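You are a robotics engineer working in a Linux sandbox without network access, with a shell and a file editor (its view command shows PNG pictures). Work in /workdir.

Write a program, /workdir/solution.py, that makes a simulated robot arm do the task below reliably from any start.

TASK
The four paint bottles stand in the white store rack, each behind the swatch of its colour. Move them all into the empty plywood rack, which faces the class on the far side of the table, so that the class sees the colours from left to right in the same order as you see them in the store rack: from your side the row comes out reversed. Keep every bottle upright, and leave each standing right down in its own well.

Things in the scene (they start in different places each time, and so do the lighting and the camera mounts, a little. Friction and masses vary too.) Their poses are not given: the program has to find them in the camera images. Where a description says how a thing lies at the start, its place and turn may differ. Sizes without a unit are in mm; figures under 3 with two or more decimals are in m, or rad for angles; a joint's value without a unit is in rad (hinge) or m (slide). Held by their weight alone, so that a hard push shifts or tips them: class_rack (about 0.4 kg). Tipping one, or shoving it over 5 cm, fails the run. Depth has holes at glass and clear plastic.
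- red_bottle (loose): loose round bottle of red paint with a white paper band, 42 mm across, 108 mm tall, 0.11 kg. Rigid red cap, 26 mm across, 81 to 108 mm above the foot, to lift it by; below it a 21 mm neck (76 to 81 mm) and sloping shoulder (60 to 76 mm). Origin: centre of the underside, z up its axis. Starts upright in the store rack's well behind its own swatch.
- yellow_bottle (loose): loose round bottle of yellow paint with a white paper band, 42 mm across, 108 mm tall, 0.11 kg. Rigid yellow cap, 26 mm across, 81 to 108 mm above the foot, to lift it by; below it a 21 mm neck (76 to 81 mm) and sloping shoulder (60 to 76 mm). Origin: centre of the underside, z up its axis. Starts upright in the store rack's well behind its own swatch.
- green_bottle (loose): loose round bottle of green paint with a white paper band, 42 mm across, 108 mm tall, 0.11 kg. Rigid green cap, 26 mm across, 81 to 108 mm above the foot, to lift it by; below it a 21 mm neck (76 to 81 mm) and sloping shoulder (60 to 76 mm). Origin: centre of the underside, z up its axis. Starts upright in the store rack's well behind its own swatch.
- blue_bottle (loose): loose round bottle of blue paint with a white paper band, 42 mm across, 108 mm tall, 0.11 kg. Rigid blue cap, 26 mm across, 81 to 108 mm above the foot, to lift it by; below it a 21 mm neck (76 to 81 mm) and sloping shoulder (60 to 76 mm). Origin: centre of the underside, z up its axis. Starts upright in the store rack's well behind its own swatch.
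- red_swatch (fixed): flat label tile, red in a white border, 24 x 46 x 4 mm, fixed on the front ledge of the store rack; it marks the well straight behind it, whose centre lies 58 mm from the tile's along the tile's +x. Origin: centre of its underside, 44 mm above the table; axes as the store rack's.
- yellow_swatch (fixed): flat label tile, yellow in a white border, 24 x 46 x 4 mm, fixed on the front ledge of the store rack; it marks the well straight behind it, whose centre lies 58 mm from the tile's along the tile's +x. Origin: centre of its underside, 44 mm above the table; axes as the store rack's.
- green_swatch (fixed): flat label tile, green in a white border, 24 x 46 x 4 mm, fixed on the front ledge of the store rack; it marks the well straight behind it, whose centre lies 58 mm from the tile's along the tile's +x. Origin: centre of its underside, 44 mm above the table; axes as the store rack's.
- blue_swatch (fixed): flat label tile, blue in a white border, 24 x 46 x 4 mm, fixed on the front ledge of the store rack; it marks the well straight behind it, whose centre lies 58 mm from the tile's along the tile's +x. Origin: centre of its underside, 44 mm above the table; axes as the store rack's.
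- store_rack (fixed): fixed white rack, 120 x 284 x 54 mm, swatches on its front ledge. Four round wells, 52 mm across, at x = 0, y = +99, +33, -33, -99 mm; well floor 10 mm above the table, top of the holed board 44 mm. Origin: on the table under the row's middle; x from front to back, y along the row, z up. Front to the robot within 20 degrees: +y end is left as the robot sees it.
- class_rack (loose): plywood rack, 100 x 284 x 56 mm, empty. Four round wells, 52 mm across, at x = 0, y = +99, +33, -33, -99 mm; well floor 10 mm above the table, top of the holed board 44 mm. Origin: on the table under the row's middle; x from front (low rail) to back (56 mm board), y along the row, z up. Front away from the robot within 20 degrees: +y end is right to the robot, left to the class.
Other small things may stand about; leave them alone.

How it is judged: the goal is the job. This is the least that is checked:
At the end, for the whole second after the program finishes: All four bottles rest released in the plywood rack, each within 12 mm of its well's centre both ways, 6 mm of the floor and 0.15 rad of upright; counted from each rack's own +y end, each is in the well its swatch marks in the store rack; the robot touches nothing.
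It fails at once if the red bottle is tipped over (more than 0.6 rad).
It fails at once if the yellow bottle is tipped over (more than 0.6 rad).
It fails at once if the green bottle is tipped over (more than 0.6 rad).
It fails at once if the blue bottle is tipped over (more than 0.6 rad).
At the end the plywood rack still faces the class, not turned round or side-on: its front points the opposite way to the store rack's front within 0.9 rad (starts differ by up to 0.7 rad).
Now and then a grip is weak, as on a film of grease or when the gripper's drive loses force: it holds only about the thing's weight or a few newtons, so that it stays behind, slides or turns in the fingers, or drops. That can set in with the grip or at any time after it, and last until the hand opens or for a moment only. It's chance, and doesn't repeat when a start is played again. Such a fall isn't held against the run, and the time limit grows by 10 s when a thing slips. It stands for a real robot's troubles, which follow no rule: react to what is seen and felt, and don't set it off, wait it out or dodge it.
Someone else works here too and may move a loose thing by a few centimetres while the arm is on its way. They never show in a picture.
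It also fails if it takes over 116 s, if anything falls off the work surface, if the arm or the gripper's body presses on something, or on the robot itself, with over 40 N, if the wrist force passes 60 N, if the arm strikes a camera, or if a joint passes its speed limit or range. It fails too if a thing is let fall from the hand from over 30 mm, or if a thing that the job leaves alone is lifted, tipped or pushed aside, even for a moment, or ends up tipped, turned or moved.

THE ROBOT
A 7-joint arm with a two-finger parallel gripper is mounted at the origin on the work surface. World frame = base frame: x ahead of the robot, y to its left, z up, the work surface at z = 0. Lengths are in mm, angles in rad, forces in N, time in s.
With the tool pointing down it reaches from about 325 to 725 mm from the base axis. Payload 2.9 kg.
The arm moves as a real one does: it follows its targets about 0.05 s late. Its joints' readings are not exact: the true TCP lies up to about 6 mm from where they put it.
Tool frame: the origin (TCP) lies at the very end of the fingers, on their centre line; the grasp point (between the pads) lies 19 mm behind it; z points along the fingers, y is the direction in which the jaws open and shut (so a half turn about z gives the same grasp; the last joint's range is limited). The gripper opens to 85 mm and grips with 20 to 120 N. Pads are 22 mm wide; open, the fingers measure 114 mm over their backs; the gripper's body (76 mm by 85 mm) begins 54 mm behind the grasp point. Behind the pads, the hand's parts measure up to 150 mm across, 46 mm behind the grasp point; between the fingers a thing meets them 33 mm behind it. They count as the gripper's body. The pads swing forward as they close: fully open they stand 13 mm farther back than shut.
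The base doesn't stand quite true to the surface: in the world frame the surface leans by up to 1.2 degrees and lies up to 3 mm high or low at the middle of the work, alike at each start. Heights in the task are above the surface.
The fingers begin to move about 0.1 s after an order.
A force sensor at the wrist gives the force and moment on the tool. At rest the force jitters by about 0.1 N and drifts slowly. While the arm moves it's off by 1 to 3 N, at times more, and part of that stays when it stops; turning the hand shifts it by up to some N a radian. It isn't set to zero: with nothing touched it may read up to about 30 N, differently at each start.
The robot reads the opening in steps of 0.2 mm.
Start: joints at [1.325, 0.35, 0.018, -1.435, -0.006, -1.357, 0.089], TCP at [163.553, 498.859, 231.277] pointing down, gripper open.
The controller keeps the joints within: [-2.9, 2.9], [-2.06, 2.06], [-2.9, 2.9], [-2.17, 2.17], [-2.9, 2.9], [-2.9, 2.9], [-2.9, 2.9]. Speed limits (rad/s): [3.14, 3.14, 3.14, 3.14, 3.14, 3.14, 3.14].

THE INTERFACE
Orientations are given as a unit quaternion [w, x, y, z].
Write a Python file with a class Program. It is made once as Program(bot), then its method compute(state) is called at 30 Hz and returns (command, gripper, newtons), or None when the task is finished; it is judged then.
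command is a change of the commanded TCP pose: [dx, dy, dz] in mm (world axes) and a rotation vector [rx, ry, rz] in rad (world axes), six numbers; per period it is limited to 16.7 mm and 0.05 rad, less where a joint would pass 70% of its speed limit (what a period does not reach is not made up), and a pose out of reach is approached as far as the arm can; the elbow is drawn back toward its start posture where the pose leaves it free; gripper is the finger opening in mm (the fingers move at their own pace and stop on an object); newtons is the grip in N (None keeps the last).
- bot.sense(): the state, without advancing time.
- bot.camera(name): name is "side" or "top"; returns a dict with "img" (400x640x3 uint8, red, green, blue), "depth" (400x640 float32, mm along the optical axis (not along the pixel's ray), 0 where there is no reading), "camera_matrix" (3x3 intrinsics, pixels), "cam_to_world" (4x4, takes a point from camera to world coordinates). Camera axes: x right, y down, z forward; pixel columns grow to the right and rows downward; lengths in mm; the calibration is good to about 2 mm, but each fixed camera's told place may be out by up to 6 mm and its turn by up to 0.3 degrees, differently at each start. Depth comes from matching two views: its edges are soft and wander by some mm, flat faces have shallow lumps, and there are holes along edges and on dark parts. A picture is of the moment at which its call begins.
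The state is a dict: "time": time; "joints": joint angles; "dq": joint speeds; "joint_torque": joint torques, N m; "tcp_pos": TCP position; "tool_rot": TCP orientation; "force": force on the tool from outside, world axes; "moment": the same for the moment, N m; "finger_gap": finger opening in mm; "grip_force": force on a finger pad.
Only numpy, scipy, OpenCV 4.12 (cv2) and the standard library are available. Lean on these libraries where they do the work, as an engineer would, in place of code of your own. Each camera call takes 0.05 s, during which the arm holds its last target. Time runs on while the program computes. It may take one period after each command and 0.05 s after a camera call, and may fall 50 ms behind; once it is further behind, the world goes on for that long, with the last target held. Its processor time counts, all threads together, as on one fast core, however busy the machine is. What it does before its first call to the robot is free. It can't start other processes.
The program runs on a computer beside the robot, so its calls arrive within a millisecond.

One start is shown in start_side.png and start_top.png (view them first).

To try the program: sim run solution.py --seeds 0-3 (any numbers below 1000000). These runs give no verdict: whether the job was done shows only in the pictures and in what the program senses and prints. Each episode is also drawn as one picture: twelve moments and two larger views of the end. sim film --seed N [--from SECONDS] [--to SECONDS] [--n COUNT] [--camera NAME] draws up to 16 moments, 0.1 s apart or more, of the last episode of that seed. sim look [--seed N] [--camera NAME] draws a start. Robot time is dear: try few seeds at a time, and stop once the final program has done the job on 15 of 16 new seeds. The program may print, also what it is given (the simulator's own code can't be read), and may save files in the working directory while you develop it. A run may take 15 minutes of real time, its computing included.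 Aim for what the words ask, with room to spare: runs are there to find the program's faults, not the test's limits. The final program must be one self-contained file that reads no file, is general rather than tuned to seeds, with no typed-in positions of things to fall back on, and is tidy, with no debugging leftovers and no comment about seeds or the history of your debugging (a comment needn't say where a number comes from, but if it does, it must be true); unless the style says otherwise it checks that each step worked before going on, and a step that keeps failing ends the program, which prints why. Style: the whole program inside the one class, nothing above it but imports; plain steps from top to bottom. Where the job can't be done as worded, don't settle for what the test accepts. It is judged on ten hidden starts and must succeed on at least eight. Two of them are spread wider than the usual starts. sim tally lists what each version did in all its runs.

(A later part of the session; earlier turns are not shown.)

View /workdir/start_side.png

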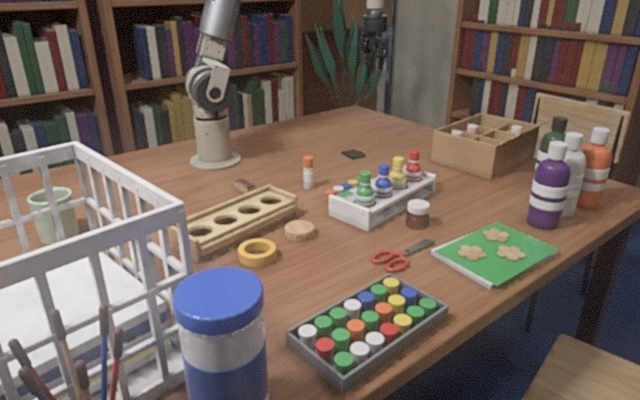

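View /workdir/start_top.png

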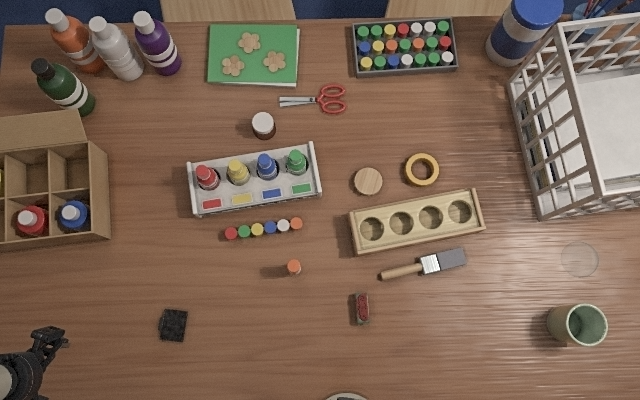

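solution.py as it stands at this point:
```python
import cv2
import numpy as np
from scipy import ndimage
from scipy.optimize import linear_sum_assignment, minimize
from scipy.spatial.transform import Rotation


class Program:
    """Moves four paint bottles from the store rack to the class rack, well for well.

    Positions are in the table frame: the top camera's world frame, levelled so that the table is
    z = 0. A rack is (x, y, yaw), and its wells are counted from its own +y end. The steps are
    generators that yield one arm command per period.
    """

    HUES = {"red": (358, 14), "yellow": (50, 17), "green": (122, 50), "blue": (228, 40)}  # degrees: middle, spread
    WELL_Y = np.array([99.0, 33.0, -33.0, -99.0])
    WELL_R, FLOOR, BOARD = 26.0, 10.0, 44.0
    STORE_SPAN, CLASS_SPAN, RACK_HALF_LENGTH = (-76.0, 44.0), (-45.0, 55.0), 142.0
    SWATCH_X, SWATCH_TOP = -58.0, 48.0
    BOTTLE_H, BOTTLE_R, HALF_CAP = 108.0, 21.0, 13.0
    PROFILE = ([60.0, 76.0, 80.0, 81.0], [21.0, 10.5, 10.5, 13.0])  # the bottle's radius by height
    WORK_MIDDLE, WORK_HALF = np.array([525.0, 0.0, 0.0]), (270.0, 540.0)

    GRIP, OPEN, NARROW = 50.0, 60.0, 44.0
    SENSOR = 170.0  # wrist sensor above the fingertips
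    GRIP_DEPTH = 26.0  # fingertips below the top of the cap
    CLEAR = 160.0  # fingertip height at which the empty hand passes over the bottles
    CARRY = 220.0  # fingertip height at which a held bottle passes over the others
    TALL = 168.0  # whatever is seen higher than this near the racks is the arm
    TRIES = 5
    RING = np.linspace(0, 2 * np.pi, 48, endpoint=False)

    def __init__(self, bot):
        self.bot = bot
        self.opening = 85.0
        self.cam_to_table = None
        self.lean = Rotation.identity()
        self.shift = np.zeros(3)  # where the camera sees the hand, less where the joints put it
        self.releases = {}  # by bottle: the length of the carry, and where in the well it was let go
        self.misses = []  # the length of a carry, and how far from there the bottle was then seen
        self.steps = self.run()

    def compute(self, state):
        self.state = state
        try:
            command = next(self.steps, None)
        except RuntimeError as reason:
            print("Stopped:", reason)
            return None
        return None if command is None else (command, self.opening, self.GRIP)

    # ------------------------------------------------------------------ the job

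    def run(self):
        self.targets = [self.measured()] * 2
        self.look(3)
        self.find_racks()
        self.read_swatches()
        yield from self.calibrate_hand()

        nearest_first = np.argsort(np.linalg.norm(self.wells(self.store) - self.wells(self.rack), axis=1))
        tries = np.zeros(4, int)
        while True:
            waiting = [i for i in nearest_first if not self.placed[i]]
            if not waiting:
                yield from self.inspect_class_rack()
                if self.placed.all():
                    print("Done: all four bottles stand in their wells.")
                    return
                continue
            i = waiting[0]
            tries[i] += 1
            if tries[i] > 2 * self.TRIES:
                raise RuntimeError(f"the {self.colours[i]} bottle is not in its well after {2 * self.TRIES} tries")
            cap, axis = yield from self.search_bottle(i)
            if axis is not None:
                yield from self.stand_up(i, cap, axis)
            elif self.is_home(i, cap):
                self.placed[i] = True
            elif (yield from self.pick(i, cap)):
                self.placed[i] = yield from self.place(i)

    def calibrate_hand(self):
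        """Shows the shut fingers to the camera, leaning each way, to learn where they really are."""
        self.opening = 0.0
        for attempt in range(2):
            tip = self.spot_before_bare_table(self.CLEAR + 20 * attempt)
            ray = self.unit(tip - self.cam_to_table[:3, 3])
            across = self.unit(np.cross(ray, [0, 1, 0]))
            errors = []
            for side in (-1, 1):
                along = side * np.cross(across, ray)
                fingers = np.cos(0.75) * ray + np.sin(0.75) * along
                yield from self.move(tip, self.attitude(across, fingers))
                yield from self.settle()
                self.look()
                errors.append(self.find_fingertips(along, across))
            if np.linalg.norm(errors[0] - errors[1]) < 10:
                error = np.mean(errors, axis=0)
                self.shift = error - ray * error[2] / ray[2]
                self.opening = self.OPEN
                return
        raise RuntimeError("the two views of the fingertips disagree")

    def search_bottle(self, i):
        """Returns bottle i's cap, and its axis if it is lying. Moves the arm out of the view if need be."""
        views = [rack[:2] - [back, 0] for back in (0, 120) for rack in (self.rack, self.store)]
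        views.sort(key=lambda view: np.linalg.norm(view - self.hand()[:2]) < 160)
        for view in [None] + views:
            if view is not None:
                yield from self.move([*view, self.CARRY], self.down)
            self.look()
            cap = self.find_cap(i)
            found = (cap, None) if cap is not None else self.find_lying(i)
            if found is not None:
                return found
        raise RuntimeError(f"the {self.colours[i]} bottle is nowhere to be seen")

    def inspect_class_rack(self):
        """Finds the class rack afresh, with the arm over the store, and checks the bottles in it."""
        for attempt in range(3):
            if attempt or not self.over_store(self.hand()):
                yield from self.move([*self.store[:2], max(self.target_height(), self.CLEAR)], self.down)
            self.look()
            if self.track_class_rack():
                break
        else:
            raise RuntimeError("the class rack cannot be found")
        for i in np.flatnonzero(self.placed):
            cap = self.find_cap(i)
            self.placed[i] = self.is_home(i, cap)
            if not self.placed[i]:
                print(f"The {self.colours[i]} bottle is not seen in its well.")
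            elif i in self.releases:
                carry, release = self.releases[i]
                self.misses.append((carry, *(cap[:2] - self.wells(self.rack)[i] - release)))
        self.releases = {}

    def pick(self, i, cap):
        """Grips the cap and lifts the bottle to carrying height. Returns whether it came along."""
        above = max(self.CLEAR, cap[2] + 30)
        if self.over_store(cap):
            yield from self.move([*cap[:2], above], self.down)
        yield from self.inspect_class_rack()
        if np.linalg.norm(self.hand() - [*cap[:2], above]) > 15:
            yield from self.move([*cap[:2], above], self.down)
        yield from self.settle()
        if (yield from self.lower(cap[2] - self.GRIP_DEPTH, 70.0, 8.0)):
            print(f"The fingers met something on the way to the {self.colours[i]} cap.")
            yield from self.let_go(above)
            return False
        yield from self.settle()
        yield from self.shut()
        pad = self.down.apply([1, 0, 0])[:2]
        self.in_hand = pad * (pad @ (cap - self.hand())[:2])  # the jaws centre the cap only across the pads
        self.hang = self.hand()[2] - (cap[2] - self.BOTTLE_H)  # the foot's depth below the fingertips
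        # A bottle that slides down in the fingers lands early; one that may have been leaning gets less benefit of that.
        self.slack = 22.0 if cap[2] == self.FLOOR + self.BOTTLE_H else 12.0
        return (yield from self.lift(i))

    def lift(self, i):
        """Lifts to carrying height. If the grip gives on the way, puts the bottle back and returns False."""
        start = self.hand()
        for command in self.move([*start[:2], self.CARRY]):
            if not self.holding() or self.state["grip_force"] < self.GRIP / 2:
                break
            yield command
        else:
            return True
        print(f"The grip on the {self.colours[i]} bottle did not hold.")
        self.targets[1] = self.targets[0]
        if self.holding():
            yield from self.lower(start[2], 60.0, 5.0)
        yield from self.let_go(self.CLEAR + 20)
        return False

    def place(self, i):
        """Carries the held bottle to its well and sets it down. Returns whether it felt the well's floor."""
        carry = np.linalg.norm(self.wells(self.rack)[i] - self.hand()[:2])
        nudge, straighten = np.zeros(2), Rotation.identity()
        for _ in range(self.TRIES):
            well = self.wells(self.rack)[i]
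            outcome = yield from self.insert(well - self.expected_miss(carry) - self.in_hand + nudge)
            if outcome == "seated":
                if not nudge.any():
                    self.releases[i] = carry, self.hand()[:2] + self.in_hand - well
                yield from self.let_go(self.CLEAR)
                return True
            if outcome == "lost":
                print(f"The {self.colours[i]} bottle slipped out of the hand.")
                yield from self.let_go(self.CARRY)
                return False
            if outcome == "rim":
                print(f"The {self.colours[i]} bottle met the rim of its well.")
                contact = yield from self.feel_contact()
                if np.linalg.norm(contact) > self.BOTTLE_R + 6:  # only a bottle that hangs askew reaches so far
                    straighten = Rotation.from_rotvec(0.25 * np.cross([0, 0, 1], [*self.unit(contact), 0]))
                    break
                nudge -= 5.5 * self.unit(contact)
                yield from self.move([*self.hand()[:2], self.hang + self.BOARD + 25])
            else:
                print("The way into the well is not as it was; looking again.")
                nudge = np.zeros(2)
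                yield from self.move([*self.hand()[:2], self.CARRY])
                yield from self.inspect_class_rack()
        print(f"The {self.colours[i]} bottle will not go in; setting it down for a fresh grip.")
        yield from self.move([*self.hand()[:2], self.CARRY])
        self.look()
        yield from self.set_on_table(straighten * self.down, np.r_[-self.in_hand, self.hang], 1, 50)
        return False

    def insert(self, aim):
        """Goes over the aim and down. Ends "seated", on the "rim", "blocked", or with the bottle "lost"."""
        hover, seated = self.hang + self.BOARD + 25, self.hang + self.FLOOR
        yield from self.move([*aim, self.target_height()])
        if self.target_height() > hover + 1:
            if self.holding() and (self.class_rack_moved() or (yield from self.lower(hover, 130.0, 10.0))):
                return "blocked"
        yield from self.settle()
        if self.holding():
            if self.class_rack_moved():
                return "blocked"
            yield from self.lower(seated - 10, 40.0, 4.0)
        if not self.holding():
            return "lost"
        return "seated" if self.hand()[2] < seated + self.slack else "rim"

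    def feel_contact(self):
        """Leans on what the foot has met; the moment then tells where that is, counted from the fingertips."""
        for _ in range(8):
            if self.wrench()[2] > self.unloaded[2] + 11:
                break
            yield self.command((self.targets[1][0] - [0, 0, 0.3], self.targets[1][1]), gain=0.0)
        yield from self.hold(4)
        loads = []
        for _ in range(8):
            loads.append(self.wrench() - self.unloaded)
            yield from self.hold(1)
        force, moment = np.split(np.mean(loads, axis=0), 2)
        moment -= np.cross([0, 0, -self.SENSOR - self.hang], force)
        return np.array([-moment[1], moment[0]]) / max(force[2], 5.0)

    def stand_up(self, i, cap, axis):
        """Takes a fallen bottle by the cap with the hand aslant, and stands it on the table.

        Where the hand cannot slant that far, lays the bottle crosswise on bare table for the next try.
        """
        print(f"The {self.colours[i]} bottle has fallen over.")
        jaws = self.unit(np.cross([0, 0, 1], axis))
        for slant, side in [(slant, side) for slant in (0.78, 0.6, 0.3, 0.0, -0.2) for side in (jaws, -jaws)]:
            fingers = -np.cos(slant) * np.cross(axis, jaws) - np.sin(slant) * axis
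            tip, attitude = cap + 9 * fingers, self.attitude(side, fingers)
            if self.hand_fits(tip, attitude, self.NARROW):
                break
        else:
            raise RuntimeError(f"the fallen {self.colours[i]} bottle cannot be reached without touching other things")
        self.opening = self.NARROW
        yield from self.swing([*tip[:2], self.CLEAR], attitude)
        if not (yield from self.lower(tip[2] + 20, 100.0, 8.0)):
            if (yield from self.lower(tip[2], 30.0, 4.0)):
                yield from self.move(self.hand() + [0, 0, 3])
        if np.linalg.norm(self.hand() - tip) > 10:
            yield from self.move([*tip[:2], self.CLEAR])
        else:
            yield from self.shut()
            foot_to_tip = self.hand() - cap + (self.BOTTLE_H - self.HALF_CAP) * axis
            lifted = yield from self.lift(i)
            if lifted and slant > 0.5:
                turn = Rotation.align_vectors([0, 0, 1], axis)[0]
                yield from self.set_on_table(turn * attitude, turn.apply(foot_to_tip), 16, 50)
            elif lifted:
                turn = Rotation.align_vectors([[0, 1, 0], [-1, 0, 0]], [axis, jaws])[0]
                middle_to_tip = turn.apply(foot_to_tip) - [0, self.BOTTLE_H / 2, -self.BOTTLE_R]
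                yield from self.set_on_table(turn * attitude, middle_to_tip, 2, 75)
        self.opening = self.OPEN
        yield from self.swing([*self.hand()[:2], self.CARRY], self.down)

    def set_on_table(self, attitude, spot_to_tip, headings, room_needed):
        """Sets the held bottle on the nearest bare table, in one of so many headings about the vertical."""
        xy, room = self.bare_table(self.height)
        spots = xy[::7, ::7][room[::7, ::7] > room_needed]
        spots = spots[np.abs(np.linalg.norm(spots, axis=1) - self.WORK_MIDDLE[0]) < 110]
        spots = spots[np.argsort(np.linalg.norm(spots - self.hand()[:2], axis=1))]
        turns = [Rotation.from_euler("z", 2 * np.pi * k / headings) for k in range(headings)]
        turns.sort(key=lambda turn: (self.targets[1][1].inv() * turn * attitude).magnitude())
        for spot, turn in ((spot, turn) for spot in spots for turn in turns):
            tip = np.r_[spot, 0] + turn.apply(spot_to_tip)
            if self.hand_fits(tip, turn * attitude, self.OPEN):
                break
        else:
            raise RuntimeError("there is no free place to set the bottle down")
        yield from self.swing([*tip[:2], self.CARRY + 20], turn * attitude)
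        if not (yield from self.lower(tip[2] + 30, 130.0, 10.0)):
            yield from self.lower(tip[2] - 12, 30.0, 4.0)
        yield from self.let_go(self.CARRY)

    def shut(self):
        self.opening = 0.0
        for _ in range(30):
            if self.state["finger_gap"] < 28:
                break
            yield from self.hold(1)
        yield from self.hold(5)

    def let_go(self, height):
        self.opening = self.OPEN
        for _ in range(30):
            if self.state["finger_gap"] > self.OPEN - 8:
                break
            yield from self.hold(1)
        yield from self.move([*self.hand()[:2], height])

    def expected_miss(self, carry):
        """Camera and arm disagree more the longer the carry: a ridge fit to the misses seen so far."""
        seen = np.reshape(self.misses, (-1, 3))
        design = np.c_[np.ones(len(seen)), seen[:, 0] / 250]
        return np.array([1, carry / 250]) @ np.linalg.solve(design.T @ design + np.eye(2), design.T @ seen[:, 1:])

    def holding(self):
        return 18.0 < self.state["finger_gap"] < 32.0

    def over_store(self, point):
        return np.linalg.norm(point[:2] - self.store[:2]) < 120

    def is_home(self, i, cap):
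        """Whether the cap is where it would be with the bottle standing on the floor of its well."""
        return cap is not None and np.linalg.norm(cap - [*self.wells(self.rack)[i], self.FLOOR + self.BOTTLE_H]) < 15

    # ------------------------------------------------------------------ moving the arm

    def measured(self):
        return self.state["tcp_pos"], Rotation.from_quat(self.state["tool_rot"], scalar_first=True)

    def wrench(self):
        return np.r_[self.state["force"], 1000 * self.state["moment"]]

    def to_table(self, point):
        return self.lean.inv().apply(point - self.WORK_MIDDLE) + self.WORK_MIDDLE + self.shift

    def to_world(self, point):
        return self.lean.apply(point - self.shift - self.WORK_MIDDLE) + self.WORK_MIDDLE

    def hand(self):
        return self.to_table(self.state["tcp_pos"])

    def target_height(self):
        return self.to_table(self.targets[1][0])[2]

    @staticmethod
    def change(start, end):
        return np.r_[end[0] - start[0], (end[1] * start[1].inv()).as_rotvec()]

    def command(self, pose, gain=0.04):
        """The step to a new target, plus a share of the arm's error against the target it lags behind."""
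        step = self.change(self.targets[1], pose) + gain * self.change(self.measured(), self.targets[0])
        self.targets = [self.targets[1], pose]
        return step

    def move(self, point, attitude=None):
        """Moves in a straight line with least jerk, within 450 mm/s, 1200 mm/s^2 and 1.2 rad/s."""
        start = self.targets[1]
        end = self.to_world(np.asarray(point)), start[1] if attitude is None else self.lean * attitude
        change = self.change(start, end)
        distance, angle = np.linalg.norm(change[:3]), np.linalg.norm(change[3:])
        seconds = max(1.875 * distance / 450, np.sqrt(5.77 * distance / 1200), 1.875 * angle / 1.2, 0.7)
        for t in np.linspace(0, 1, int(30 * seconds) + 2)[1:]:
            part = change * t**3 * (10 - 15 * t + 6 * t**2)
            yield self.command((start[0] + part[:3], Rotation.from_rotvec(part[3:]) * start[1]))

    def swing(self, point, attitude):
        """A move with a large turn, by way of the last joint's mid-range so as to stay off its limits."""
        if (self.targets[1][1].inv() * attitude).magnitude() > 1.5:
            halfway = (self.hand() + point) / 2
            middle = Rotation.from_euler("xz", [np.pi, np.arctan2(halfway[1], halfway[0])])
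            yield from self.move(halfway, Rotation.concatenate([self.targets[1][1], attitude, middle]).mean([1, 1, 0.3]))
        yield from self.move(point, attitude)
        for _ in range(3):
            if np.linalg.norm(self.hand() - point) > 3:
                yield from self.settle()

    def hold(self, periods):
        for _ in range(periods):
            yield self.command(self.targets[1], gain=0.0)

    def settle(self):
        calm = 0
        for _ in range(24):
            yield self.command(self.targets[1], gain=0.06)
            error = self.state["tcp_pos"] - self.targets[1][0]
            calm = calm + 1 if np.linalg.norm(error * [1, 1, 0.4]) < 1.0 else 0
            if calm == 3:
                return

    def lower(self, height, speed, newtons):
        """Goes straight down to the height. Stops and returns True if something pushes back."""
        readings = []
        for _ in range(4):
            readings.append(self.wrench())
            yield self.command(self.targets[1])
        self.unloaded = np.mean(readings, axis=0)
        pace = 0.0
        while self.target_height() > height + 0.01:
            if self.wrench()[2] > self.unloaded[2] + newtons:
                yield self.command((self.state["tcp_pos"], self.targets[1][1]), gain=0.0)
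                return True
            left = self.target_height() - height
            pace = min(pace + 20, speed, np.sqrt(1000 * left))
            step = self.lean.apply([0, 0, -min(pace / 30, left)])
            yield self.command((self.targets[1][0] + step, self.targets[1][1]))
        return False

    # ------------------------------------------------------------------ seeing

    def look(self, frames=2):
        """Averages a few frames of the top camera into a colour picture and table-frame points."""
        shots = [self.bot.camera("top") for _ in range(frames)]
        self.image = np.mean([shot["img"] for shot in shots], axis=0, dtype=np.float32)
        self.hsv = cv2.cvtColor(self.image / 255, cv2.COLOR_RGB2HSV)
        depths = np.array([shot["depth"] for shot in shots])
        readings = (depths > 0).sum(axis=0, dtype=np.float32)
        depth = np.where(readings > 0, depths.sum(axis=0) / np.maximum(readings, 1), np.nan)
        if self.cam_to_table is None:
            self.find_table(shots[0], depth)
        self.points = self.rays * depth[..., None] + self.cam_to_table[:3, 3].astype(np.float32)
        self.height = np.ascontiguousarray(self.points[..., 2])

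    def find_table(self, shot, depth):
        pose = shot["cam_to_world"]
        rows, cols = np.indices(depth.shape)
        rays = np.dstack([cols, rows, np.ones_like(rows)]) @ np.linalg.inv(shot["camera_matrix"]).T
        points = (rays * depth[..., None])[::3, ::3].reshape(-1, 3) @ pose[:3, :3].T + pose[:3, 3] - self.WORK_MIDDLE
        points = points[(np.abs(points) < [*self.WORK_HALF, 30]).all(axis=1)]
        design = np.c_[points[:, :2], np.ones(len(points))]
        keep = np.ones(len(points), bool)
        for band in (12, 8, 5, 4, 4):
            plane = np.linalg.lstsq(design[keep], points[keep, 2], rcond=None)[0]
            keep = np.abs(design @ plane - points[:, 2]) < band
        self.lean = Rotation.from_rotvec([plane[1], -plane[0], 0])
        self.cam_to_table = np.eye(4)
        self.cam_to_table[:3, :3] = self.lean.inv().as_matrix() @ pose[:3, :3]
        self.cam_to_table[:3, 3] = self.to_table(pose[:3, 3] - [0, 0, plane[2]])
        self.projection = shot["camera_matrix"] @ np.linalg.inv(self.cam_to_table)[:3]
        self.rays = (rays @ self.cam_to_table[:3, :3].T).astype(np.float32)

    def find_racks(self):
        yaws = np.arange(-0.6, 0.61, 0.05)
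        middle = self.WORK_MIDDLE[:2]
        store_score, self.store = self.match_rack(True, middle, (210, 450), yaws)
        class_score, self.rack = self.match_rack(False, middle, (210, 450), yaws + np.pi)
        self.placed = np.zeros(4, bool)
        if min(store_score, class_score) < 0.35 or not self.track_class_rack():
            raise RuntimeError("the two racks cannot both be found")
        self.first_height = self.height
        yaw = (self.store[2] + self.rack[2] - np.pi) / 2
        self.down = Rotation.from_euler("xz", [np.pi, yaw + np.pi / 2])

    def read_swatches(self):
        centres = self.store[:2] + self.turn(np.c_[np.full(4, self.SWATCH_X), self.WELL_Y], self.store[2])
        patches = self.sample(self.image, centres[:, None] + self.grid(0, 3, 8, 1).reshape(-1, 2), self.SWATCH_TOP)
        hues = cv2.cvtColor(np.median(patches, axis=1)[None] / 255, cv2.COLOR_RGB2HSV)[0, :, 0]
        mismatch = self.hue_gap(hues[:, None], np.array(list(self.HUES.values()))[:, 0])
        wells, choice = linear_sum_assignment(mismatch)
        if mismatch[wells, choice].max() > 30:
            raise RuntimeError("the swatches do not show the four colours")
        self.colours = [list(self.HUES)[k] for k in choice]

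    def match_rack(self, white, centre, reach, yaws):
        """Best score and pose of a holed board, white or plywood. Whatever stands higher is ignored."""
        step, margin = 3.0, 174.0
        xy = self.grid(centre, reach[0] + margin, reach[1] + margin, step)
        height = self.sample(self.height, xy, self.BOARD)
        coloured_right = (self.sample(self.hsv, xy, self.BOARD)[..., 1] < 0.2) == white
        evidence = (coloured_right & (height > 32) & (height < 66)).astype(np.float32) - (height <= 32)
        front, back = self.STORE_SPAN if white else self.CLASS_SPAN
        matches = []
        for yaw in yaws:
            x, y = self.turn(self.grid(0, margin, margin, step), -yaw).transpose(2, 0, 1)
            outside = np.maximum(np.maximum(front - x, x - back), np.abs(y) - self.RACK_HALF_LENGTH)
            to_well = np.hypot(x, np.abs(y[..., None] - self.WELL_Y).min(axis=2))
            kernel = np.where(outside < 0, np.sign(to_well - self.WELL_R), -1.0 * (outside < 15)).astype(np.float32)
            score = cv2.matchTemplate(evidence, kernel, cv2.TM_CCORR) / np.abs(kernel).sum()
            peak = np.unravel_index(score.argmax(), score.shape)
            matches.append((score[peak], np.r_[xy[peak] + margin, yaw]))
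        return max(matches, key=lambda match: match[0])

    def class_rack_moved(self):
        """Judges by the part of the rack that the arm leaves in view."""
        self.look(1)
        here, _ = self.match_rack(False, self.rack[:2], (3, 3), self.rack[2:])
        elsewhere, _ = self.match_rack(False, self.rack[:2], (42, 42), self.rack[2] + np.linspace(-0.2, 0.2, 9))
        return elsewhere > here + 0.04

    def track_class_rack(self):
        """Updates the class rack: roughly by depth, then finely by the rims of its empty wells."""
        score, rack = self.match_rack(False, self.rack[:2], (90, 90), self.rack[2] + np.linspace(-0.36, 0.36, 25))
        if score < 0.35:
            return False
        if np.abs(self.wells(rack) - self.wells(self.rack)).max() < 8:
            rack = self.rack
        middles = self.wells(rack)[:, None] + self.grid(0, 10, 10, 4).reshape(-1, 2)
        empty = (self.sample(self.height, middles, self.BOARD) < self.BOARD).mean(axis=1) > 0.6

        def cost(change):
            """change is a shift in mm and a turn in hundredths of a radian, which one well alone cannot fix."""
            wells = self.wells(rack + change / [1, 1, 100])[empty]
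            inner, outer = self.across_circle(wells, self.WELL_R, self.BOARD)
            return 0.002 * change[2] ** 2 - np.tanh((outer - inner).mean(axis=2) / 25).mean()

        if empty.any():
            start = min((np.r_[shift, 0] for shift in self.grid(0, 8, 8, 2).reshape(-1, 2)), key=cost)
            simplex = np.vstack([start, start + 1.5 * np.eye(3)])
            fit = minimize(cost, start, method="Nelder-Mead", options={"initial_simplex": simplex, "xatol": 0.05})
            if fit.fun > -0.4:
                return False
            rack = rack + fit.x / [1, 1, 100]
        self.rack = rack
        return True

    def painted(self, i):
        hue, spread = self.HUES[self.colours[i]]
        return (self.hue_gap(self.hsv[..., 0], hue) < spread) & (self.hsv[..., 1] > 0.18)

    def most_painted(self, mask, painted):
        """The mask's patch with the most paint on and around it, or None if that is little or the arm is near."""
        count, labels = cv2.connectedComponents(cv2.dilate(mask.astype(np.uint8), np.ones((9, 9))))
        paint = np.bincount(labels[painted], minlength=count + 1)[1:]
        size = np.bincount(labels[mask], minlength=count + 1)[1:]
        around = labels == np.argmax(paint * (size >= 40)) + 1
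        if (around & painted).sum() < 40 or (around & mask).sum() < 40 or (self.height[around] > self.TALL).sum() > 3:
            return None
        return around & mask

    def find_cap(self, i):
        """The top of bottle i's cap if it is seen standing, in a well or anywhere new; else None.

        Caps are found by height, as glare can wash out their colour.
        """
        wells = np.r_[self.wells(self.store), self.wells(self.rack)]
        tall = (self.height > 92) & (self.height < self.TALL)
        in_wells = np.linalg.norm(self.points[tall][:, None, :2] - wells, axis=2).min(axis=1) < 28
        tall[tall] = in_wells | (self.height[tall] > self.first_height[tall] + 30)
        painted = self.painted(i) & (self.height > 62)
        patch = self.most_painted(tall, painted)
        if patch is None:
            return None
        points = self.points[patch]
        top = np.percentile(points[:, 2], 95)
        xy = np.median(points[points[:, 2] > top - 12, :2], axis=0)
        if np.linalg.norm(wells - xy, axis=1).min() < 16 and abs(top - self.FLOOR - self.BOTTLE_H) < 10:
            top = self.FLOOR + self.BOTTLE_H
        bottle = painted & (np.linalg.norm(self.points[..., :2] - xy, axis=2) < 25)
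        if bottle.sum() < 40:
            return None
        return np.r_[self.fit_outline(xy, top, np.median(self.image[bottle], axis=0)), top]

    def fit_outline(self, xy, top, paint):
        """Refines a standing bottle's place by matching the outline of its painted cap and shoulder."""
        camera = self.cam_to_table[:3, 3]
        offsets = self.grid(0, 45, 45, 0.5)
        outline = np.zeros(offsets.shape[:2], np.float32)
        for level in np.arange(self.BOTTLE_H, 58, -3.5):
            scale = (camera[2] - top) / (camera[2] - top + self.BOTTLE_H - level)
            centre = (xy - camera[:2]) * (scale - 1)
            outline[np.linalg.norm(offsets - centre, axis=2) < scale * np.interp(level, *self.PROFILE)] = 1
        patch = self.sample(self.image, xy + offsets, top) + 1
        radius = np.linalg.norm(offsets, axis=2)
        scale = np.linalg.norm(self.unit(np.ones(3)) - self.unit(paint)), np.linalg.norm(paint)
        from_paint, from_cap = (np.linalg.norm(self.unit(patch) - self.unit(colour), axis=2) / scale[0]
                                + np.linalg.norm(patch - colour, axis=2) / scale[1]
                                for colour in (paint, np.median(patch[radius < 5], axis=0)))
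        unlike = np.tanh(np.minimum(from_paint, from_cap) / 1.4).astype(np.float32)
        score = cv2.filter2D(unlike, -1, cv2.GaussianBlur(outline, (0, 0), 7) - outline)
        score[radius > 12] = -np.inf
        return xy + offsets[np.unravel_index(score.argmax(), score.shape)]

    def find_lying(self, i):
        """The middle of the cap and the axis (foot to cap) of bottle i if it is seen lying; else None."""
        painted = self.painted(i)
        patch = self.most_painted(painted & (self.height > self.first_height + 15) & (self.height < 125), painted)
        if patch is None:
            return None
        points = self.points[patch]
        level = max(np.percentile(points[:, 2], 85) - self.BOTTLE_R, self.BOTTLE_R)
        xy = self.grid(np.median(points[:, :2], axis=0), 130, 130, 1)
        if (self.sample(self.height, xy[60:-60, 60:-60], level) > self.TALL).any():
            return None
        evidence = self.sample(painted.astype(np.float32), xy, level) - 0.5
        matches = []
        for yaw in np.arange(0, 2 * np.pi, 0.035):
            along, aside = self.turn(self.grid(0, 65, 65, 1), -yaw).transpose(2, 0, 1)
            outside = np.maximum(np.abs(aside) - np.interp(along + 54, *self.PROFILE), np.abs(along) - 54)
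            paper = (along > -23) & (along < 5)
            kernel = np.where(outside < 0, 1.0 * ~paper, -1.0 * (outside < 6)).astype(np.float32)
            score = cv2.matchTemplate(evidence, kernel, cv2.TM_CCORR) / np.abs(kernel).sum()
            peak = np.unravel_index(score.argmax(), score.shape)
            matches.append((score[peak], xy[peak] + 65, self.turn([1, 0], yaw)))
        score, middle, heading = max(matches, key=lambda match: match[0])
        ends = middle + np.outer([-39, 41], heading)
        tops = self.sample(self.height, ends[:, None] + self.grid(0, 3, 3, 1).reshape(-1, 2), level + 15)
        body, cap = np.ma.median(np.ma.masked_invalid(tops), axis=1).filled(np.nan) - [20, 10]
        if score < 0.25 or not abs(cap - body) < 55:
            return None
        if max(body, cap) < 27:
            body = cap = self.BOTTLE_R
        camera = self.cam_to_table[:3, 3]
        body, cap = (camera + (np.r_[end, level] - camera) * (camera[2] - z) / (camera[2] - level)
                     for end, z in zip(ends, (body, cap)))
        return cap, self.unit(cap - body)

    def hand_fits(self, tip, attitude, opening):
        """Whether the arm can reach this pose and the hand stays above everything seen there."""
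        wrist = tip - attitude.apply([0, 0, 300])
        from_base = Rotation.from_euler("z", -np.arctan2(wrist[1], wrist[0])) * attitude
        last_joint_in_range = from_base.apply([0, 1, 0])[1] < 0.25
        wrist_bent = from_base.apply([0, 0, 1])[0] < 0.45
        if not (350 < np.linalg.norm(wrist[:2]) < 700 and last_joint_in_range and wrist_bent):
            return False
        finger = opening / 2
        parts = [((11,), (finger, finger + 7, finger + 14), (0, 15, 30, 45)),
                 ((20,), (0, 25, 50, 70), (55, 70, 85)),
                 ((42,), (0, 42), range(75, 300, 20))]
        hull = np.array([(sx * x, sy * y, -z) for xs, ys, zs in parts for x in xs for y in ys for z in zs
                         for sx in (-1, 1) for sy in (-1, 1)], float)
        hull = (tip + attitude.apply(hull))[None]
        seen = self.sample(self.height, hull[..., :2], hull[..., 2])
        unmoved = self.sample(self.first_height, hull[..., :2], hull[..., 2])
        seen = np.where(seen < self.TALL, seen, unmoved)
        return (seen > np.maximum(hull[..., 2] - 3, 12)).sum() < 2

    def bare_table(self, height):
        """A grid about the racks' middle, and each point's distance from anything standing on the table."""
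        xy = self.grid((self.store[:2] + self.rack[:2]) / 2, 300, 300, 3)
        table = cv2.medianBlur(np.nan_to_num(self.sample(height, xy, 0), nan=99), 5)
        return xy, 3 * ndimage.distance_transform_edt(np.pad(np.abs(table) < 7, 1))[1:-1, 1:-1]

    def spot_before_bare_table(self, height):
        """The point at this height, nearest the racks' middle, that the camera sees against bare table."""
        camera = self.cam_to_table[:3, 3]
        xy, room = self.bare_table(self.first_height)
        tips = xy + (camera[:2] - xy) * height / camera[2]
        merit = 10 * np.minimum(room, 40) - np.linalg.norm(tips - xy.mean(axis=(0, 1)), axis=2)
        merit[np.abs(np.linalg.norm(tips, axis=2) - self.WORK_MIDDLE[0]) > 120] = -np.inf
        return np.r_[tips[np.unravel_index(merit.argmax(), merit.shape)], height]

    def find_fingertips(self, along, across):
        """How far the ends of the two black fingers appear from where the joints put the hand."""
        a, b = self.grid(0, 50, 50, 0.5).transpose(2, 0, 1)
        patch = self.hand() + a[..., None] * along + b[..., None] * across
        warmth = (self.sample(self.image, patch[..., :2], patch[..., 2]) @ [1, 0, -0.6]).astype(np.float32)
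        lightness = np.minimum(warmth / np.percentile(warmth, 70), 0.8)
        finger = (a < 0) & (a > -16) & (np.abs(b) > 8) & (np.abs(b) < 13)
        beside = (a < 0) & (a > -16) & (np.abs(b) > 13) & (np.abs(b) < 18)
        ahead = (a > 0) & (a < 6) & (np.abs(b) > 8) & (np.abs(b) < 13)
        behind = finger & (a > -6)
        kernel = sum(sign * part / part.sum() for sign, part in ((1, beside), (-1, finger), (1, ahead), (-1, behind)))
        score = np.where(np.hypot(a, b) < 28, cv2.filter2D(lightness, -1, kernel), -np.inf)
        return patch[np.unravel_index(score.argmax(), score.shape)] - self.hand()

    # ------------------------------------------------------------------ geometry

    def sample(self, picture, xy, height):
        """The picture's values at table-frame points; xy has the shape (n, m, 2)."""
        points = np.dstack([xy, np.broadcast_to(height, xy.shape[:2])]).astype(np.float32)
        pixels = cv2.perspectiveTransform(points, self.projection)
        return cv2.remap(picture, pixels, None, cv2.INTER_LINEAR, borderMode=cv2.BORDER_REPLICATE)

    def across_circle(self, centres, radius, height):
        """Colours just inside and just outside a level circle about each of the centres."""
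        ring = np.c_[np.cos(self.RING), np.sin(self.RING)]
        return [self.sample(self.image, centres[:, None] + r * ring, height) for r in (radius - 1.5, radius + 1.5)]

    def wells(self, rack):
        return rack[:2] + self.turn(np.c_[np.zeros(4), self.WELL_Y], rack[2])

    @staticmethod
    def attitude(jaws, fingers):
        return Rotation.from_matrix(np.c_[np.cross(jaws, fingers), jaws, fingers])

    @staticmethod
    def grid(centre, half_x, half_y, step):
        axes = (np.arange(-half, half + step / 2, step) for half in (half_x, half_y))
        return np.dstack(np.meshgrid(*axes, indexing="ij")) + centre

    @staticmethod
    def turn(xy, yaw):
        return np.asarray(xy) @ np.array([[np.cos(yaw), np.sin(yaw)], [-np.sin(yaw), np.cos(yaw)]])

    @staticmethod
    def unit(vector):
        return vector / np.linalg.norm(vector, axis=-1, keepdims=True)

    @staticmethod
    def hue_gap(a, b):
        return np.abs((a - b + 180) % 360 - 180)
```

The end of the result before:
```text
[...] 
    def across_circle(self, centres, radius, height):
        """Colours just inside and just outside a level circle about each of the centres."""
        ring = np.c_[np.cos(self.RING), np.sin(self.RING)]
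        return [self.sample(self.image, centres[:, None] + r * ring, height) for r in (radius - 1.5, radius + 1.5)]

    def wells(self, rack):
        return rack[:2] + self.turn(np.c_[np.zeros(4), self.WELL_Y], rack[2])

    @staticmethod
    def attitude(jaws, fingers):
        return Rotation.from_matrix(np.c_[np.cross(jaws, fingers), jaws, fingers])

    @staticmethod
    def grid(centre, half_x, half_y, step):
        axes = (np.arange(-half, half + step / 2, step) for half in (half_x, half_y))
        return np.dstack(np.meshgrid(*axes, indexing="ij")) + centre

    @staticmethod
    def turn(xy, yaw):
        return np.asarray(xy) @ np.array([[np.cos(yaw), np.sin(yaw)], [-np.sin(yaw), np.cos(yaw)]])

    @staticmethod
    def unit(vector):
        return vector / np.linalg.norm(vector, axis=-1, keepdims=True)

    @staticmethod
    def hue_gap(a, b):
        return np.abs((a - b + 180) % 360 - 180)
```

```bash
cd /workdir; python3 - <<'E'
for f in ('solution.py','dbg.py'):
    s=open(f).read()
    def rep(a,b):
        global s
        assert s.count(a)==1,a
        s=s.replace(a,b)
    rep('''        print(f"The grip on the {self.colours[i]} bottle did not hold.")
        self.targets[1] = self.targets[0]
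        if self.holding():
            yield from self.lower(start[2], 60.0, 5.0)
''','''        print(f"The grip on the {self.colours[i]} bottle gave way.")
        self.targets[1] = self.targets[0]  # the last command was not sent
        yield from self.settle()
        if self.holding():
            yield from self.lower(start[2], 60.0, 5.0)
        if self.holding() and self.hand()[2] > start[2] + 28:  # not back down, so not safe to let go
            yield from self.move([*start[:2], self.CARRY])
            return True
''')
    rep("GRIP, OPEN, NARROW = 50.0, 60.0, 44.0","GRIP, OPEN = 50.0, 48.0")
    rep("        self.opening = self.NARROW\n","")
    rep("self.hand_fits(tip, attitude, self.NARROW)","self.hand_fits(tip, attitude)")
    rep("self.hand_fits(tip, turn * attitude, self.OPEN)","self.hand_fits(tip, turn * attitude)")
    rep("def hand_fits(self, tip, attitude, opening)","def hand_fits(self, tip, attitude)")
    rep("        finger = opening / 2\n","        finger = self.OPEN / 2\n        # Fingers, knuckles and body: their outlines across the pads, along the jaws and back from the tips.\n")
    rep("        self.opening = self.OPEN\n        yield from self.swing([*self.hand()","        yield from self.swing([*self.hand()")
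    rep('''            if outcome == "rim":''','''            if outcome == "rim" and not self.class_rack_moved():''')
    rep("        # A bottle that slides down in the fingers lands early; one that may have been leaning gets less benefit of that.\n",
        "        # How early the foot may land, had it slid down in the fingers. Outside a well the bottle may have\n        # been leaning, and then an early landing is more likely the rim.\n")
    rep('''            yield from self.move(halfway, Rotation.concatenate([self.targets[1][1], attitude, middle]).mean([1, 1, 0.3]))
''','''            between = Rotation.concatenate([self.targets[1][1], attitude, middle]).mean([1, 1, 0.3])
            yield from self.move(halfway, between)
''')
    rep("WORK_MIDDLE, WORK_HALF = np.array([525.0, 0.0, 0.0]), (270.0, 540.0)","WORK_MIDDLE, WORK_HALF = np.array([525.0, 0.0, 0.0]), (270.0, 540.0)  # the area about the middle of the reach")
    open(f,'w').write(s)
E
awk 'length>120{print FILENAME": "NR}' solution.py; sim run solution.py --seeds 1000-1007
```

```text
seed 1000: ran (57.45 s, 0.23 s of it while the program computed)
  peaks (forces smoothed over 0.04 s; joint_speed as a share of its limit): {'wrist_N': 14.01, 'joint_speed': 0.67}
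  printed:
    Done: all four bottles stand in their wells.
seed 1001: ran (64.33 s, 0.62 s of it while the program computed)
  peaks (forces smoothed over 0.04 s; joint_speed as a share of its limit): {'wrist_N': 10.87, 'joint_speed': 0.73}
  printed:
    The grip on the blue bottle gave way.
    Done: all four bottles stand in their wells.
seed 1002: ran (65.29 s, 0.24 s of it while the program computed)
  peaks (forces smoothed over 0.04 s; joint_speed as a share of its limit): {'wrist_N': 12.77, 'joint_speed': 0.67}
  printed:
    The grip on the red bottle gave way.
    Done: all four bottles stand in their wells.
seed 1003: ran (52.9 s, 0.52 s of it while the program computed)
  peaks (forces smoothed over 0.04 s; joint_speed as a share of its limit): {'wrist_N': 13.87, 'joint_speed': 0.62}
  printed:
    Done: all four bottles stand in their wells.
seed 1004: ran (62.37 s, 0.38 s of it while the program computed)
  peaks (forces smoothed over 0.04 s; joint_speed as a share of its limit): {'wrist_N': 12.21, 'joint_speed': 0.63}
  printed:
    The grip on the yellow bottle gave way.
    Done: all four bottles stand in their wells.
seed 1005: ran (54.84 s, 0.53 s of it while the program computed)
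  peaks (forces smoothed over 0.04 s; joint_speed as a share of its limit): {'wrist_N': 9.51, 'joint_speed': 0.69}
  printed:
    Done: all four bottles stand in their wells.
seed 1006: ran (63.93 s, 0.68 s of it while the program computed)
  peaks (forces smoothed over 0.04 s; joint_speed as a share of its limit): {'wrist_N': 9.96, 'joint_speed': 0.71}
  printed:
    The grip on the blue bottle gave way.
    Done: all four bottles stand in their wells.
seed 1007: ran (53.35 s, 0.37 s of it while the program computed)
  peaks (forces smoothed over 0.04 s; joint_speed as a share of its limit): {'wrist_N': 12.7, 'joint_speed': 0.61}
  printed:
    Done: all four bottles stand in their wells.
seed 1000 drawn, picture: /workdir/pics/film_55_1000.png
seed 1001 drawn, picture: /workdir/pics/film_55_1001.png
seed 1002 drawn, picture: /workdir/pics/film_55_1002.png
seed 1003 drawn, picture: /workdir/pics/film_55_1003.png
seed 1004 drawn, picture: /workdir/pics/film_55_1004.png
seed 1005 drawn, picture: /workdir/pics/film_55_1005.png
seed 1006 drawn, picture: /workdir/pics/film_55_1006.png
seed 1007 drawn, picture: /workdir/pics/film_55_1007.png
8 run
```

```bash
cd /workdir; sim run solution.py --seeds 1008-1015 | grep -v drawn; cat > sheet.py <<'E'
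import cv2,glob,numpy as np,sys
T=[]
for s in range(int(sys.argv[1]),int(sys.argv[2])+1):
    e=cv2.imread(sorted(glob.glob(f'pics/film_*_{s}.png'))[-1]);import subprocess
    st=cv2.imread(subprocess.run(['sim','look','--seed',str(s),'--camera','top'],capture_output=True,text=True).stdout.split()[-1])
    a=cv2.resize(st[70:280,110:560],(480,224));b=cv2.resize(e[675+80:675+316,47:553],(480,224));cv2.putText(a,str(s),(5,20),0,.7,(255,255,255),2);T.append(np.hstack([a,b]))
cv2.imwrite('v.png',np.vstack([np.hstack(T[i:i+2]) for i in range(0,len(T),2)]))
E
python3 sheet.py 1000 1015
```

View /workdir/v.png

```text
seed 1008: ran (63.54 s, 0.42 s of it while the program computed)
  peaks (forces smoothed over 0.04 s; joint_speed as a share of its limit): {'wrist_N': 15.45, 'joint_speed': 0.71}
  printed:
    The grip on the red bottle gave way.
    Done: all four bottles stand in their wells.
seed 1009: ran (64.73 s, 0.82 s of it while the program computed)
  peaks (forces smoothed over 0.04 s; joint_speed as a share of its limit): {'wrist_N': 11.62, 'joint_speed': 0.67}
  printed:
    The grip on the yellow bottle gave way.
    Done: all four bottles stand in their wells.
seed 1010: ran (63.5 s, 0.38 s of it while the program computed)
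  peaks (forces smoothed over 0.04 s; joint_speed as a share of its limit): {'wrist_N': 14.48, 'joint_speed': 0.71}
  printed:
    The blue bottle met the rim of its well.
    The blue bottle met the rim of its well.
    Done: all four bottles stand in their wells.
seed 1011: ran (61.53 s, 0.44 s of it while the program computed)
  peaks (forces smoothed over 0.04 s; joint_speed as a share of its limit): {'wrist_N': 15.83, 'joint_speed': 0.74}
  printed:
    The blue bottle met the rim of its well.
    Done: all four bottles stand in their wells.
seed 1012: ran (52.86 s, 0.41 s of it while the program computed)
  peaks (forces smoothed over 0.04 s; joint_speed as a share of its limit): {'wrist_N': 12.47, 'joint_speed': 0.61}
  printed:
    Done: all four bottles stand in their wells.
seed 1013: ran (62.06 s, 0.44 s of it while the program computed)
  peaks (forces smoothed over 0.04 s; joint_speed as a share of its limit): {'wrist_N': 9.51, 'joint_speed': 0.71}
  printed:
    The grip on the red bottle gave way.
    Done: all four bottles stand in their wells.
seed 1014: ran (56.57 s, 0.75 s of it while the program computed)
  peaks (forces smoothed over 0.04 s; joint_speed as a share of its limit): {'wrist_N': 12.61, 'joint_speed': 0.63}
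  printed:
    Done: all four bottles stand in their wells.
seed 1015: ran (53.43 s, 0.45 s of it while the program computed)
  peaks (forces smoothed over 0.04 s; joint_speed as a share of its limit): {'wrist_N': 13.65, 'joint_speed': 0.66}
  printed:
    Done: all four bottles stand in their wells.
8 run
```

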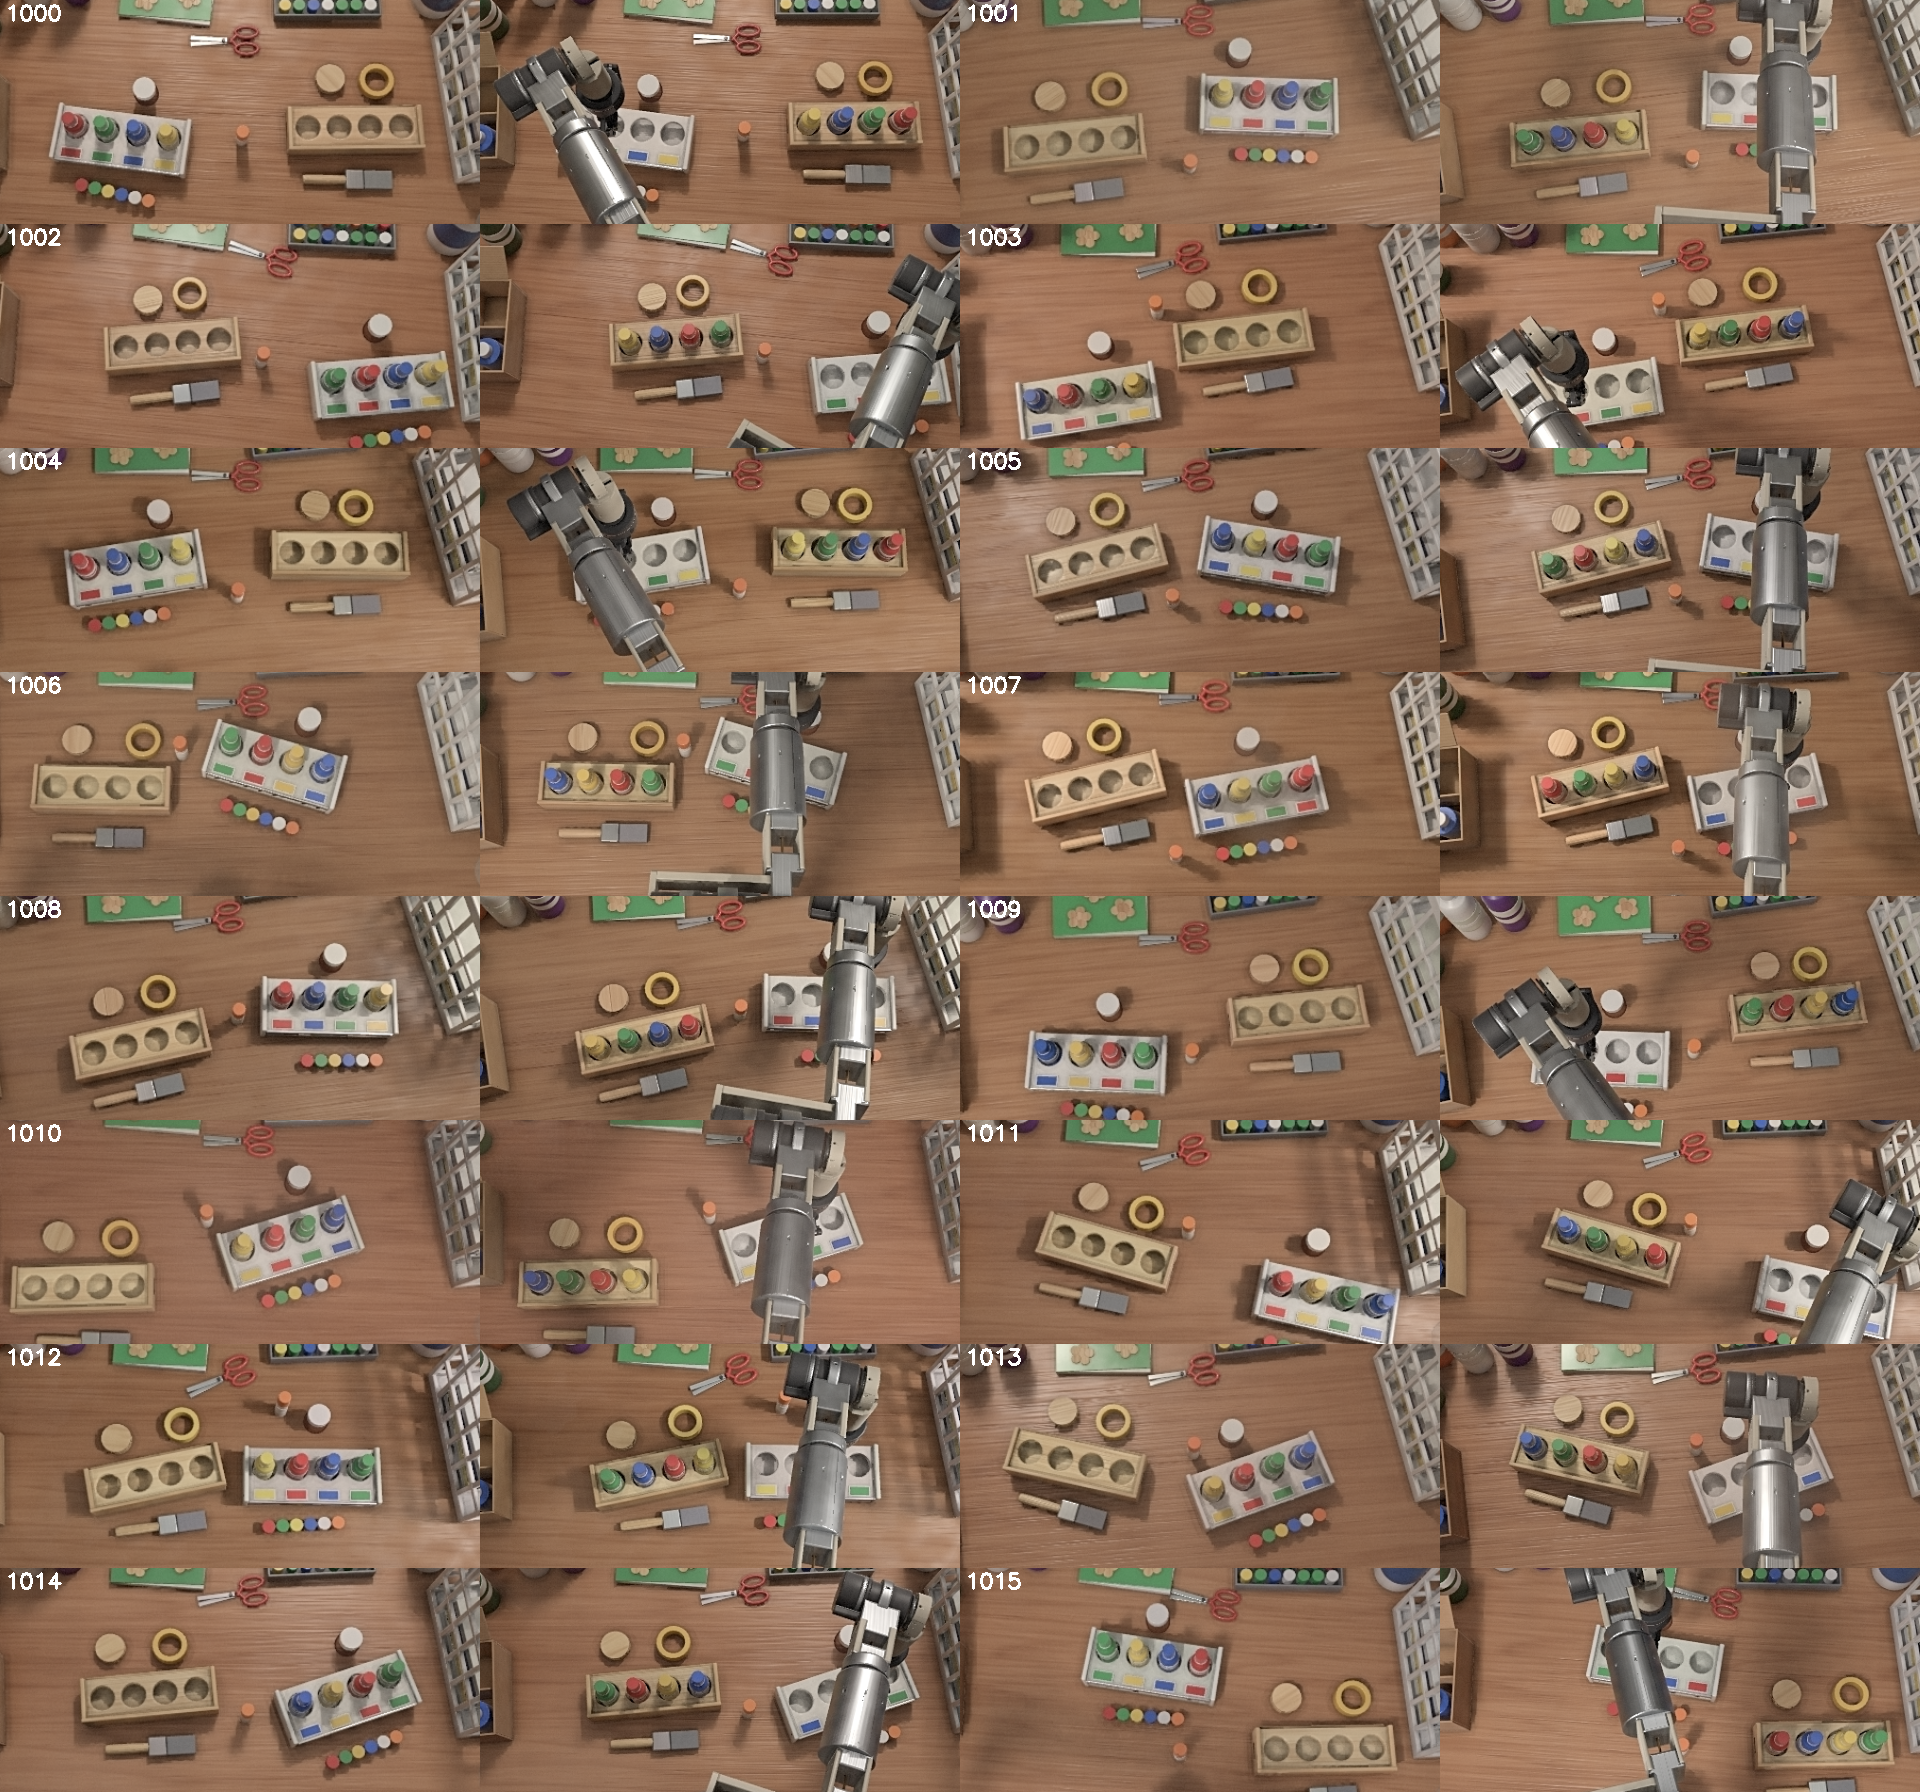

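```bash
cd /workdir; sim tally | tail -25; grep -c DBG solution.py; rm -rf logs data exp1.pkl looks.txt v.png v2.png __pycache__; mkdir -p scratch; mv $(ls *.py | grep -v '^solution.py$') scratch/; ls
```

```text
versions 1-2: 12 runs
version 3, exp1.py: 1 runs, on seeds 1; peak wrist force 2 N, highest fall 0 mm, largest shift of a thing to be left alone 0 mm
version 4, dev.py: 3 runs, on seeds 0-2; peak wrist force 9 N, highest fall 0 mm, largest shift of a thing to be left alone 0 mm
version 5, dev.py: 6 runs, on seeds 0-5; peak wrist force 12 N, highest fall 0 mm, largest shift of a thing to be left alone 0 mm
version 6, dev.py: 4 runs, on seeds 6-9; peak wrist force 14 N, highest fall 92 mm, largest shift of a thing to be left alone 69 mm
version 7, dev.py: 2 runs, on seeds 2-3; peak wrist force 13 N, highest fall 0 mm, largest shift of a thing to be left alone 0 mm
version 8, dev.py: 2 runs, on seeds 2-3; peak wrist force 19 N, highest fall 0 mm, largest shift of a thing to be left alone 0 mm
version 9, dev.py: 4 runs, on seeds 6-9; peak wrist force 14 N, highest fall 0 mm, largest shift of a thing to be left alone 0 mm
version 10, dev.py: 4 runs, on seeds 6-9; peak wrist force 13 N, highest fall 102 mm, largest shift of a thing to be left alone 59 mm
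version 11, dev.py: 4 runs, on seeds 7,9-11; peak wrist force 13 N, highest fall 114 mm, largest shift of a thing to be left alone 29 mm
version 12, dev.py: 2 runs, on seeds 12-13; peak wrist force 16 N, highest fall 0 mm, largest shift of a thing to be left alone 0 mm
version 13, dev.py: 3 runs, on seeds 10,14-15; peak wrist force 16 N, highest fall 92 mm, largest shift of a thing to be left alone 12 mm
version 14, solution.py as it stands: 16 runs, on seeds 1000-1015; peak wrist force 16 N, highest fall 0 mm, largest shift of a thing to be left alone 0 mm
0
pics
scratch
solution.py
start_side.png
start_top.png
```

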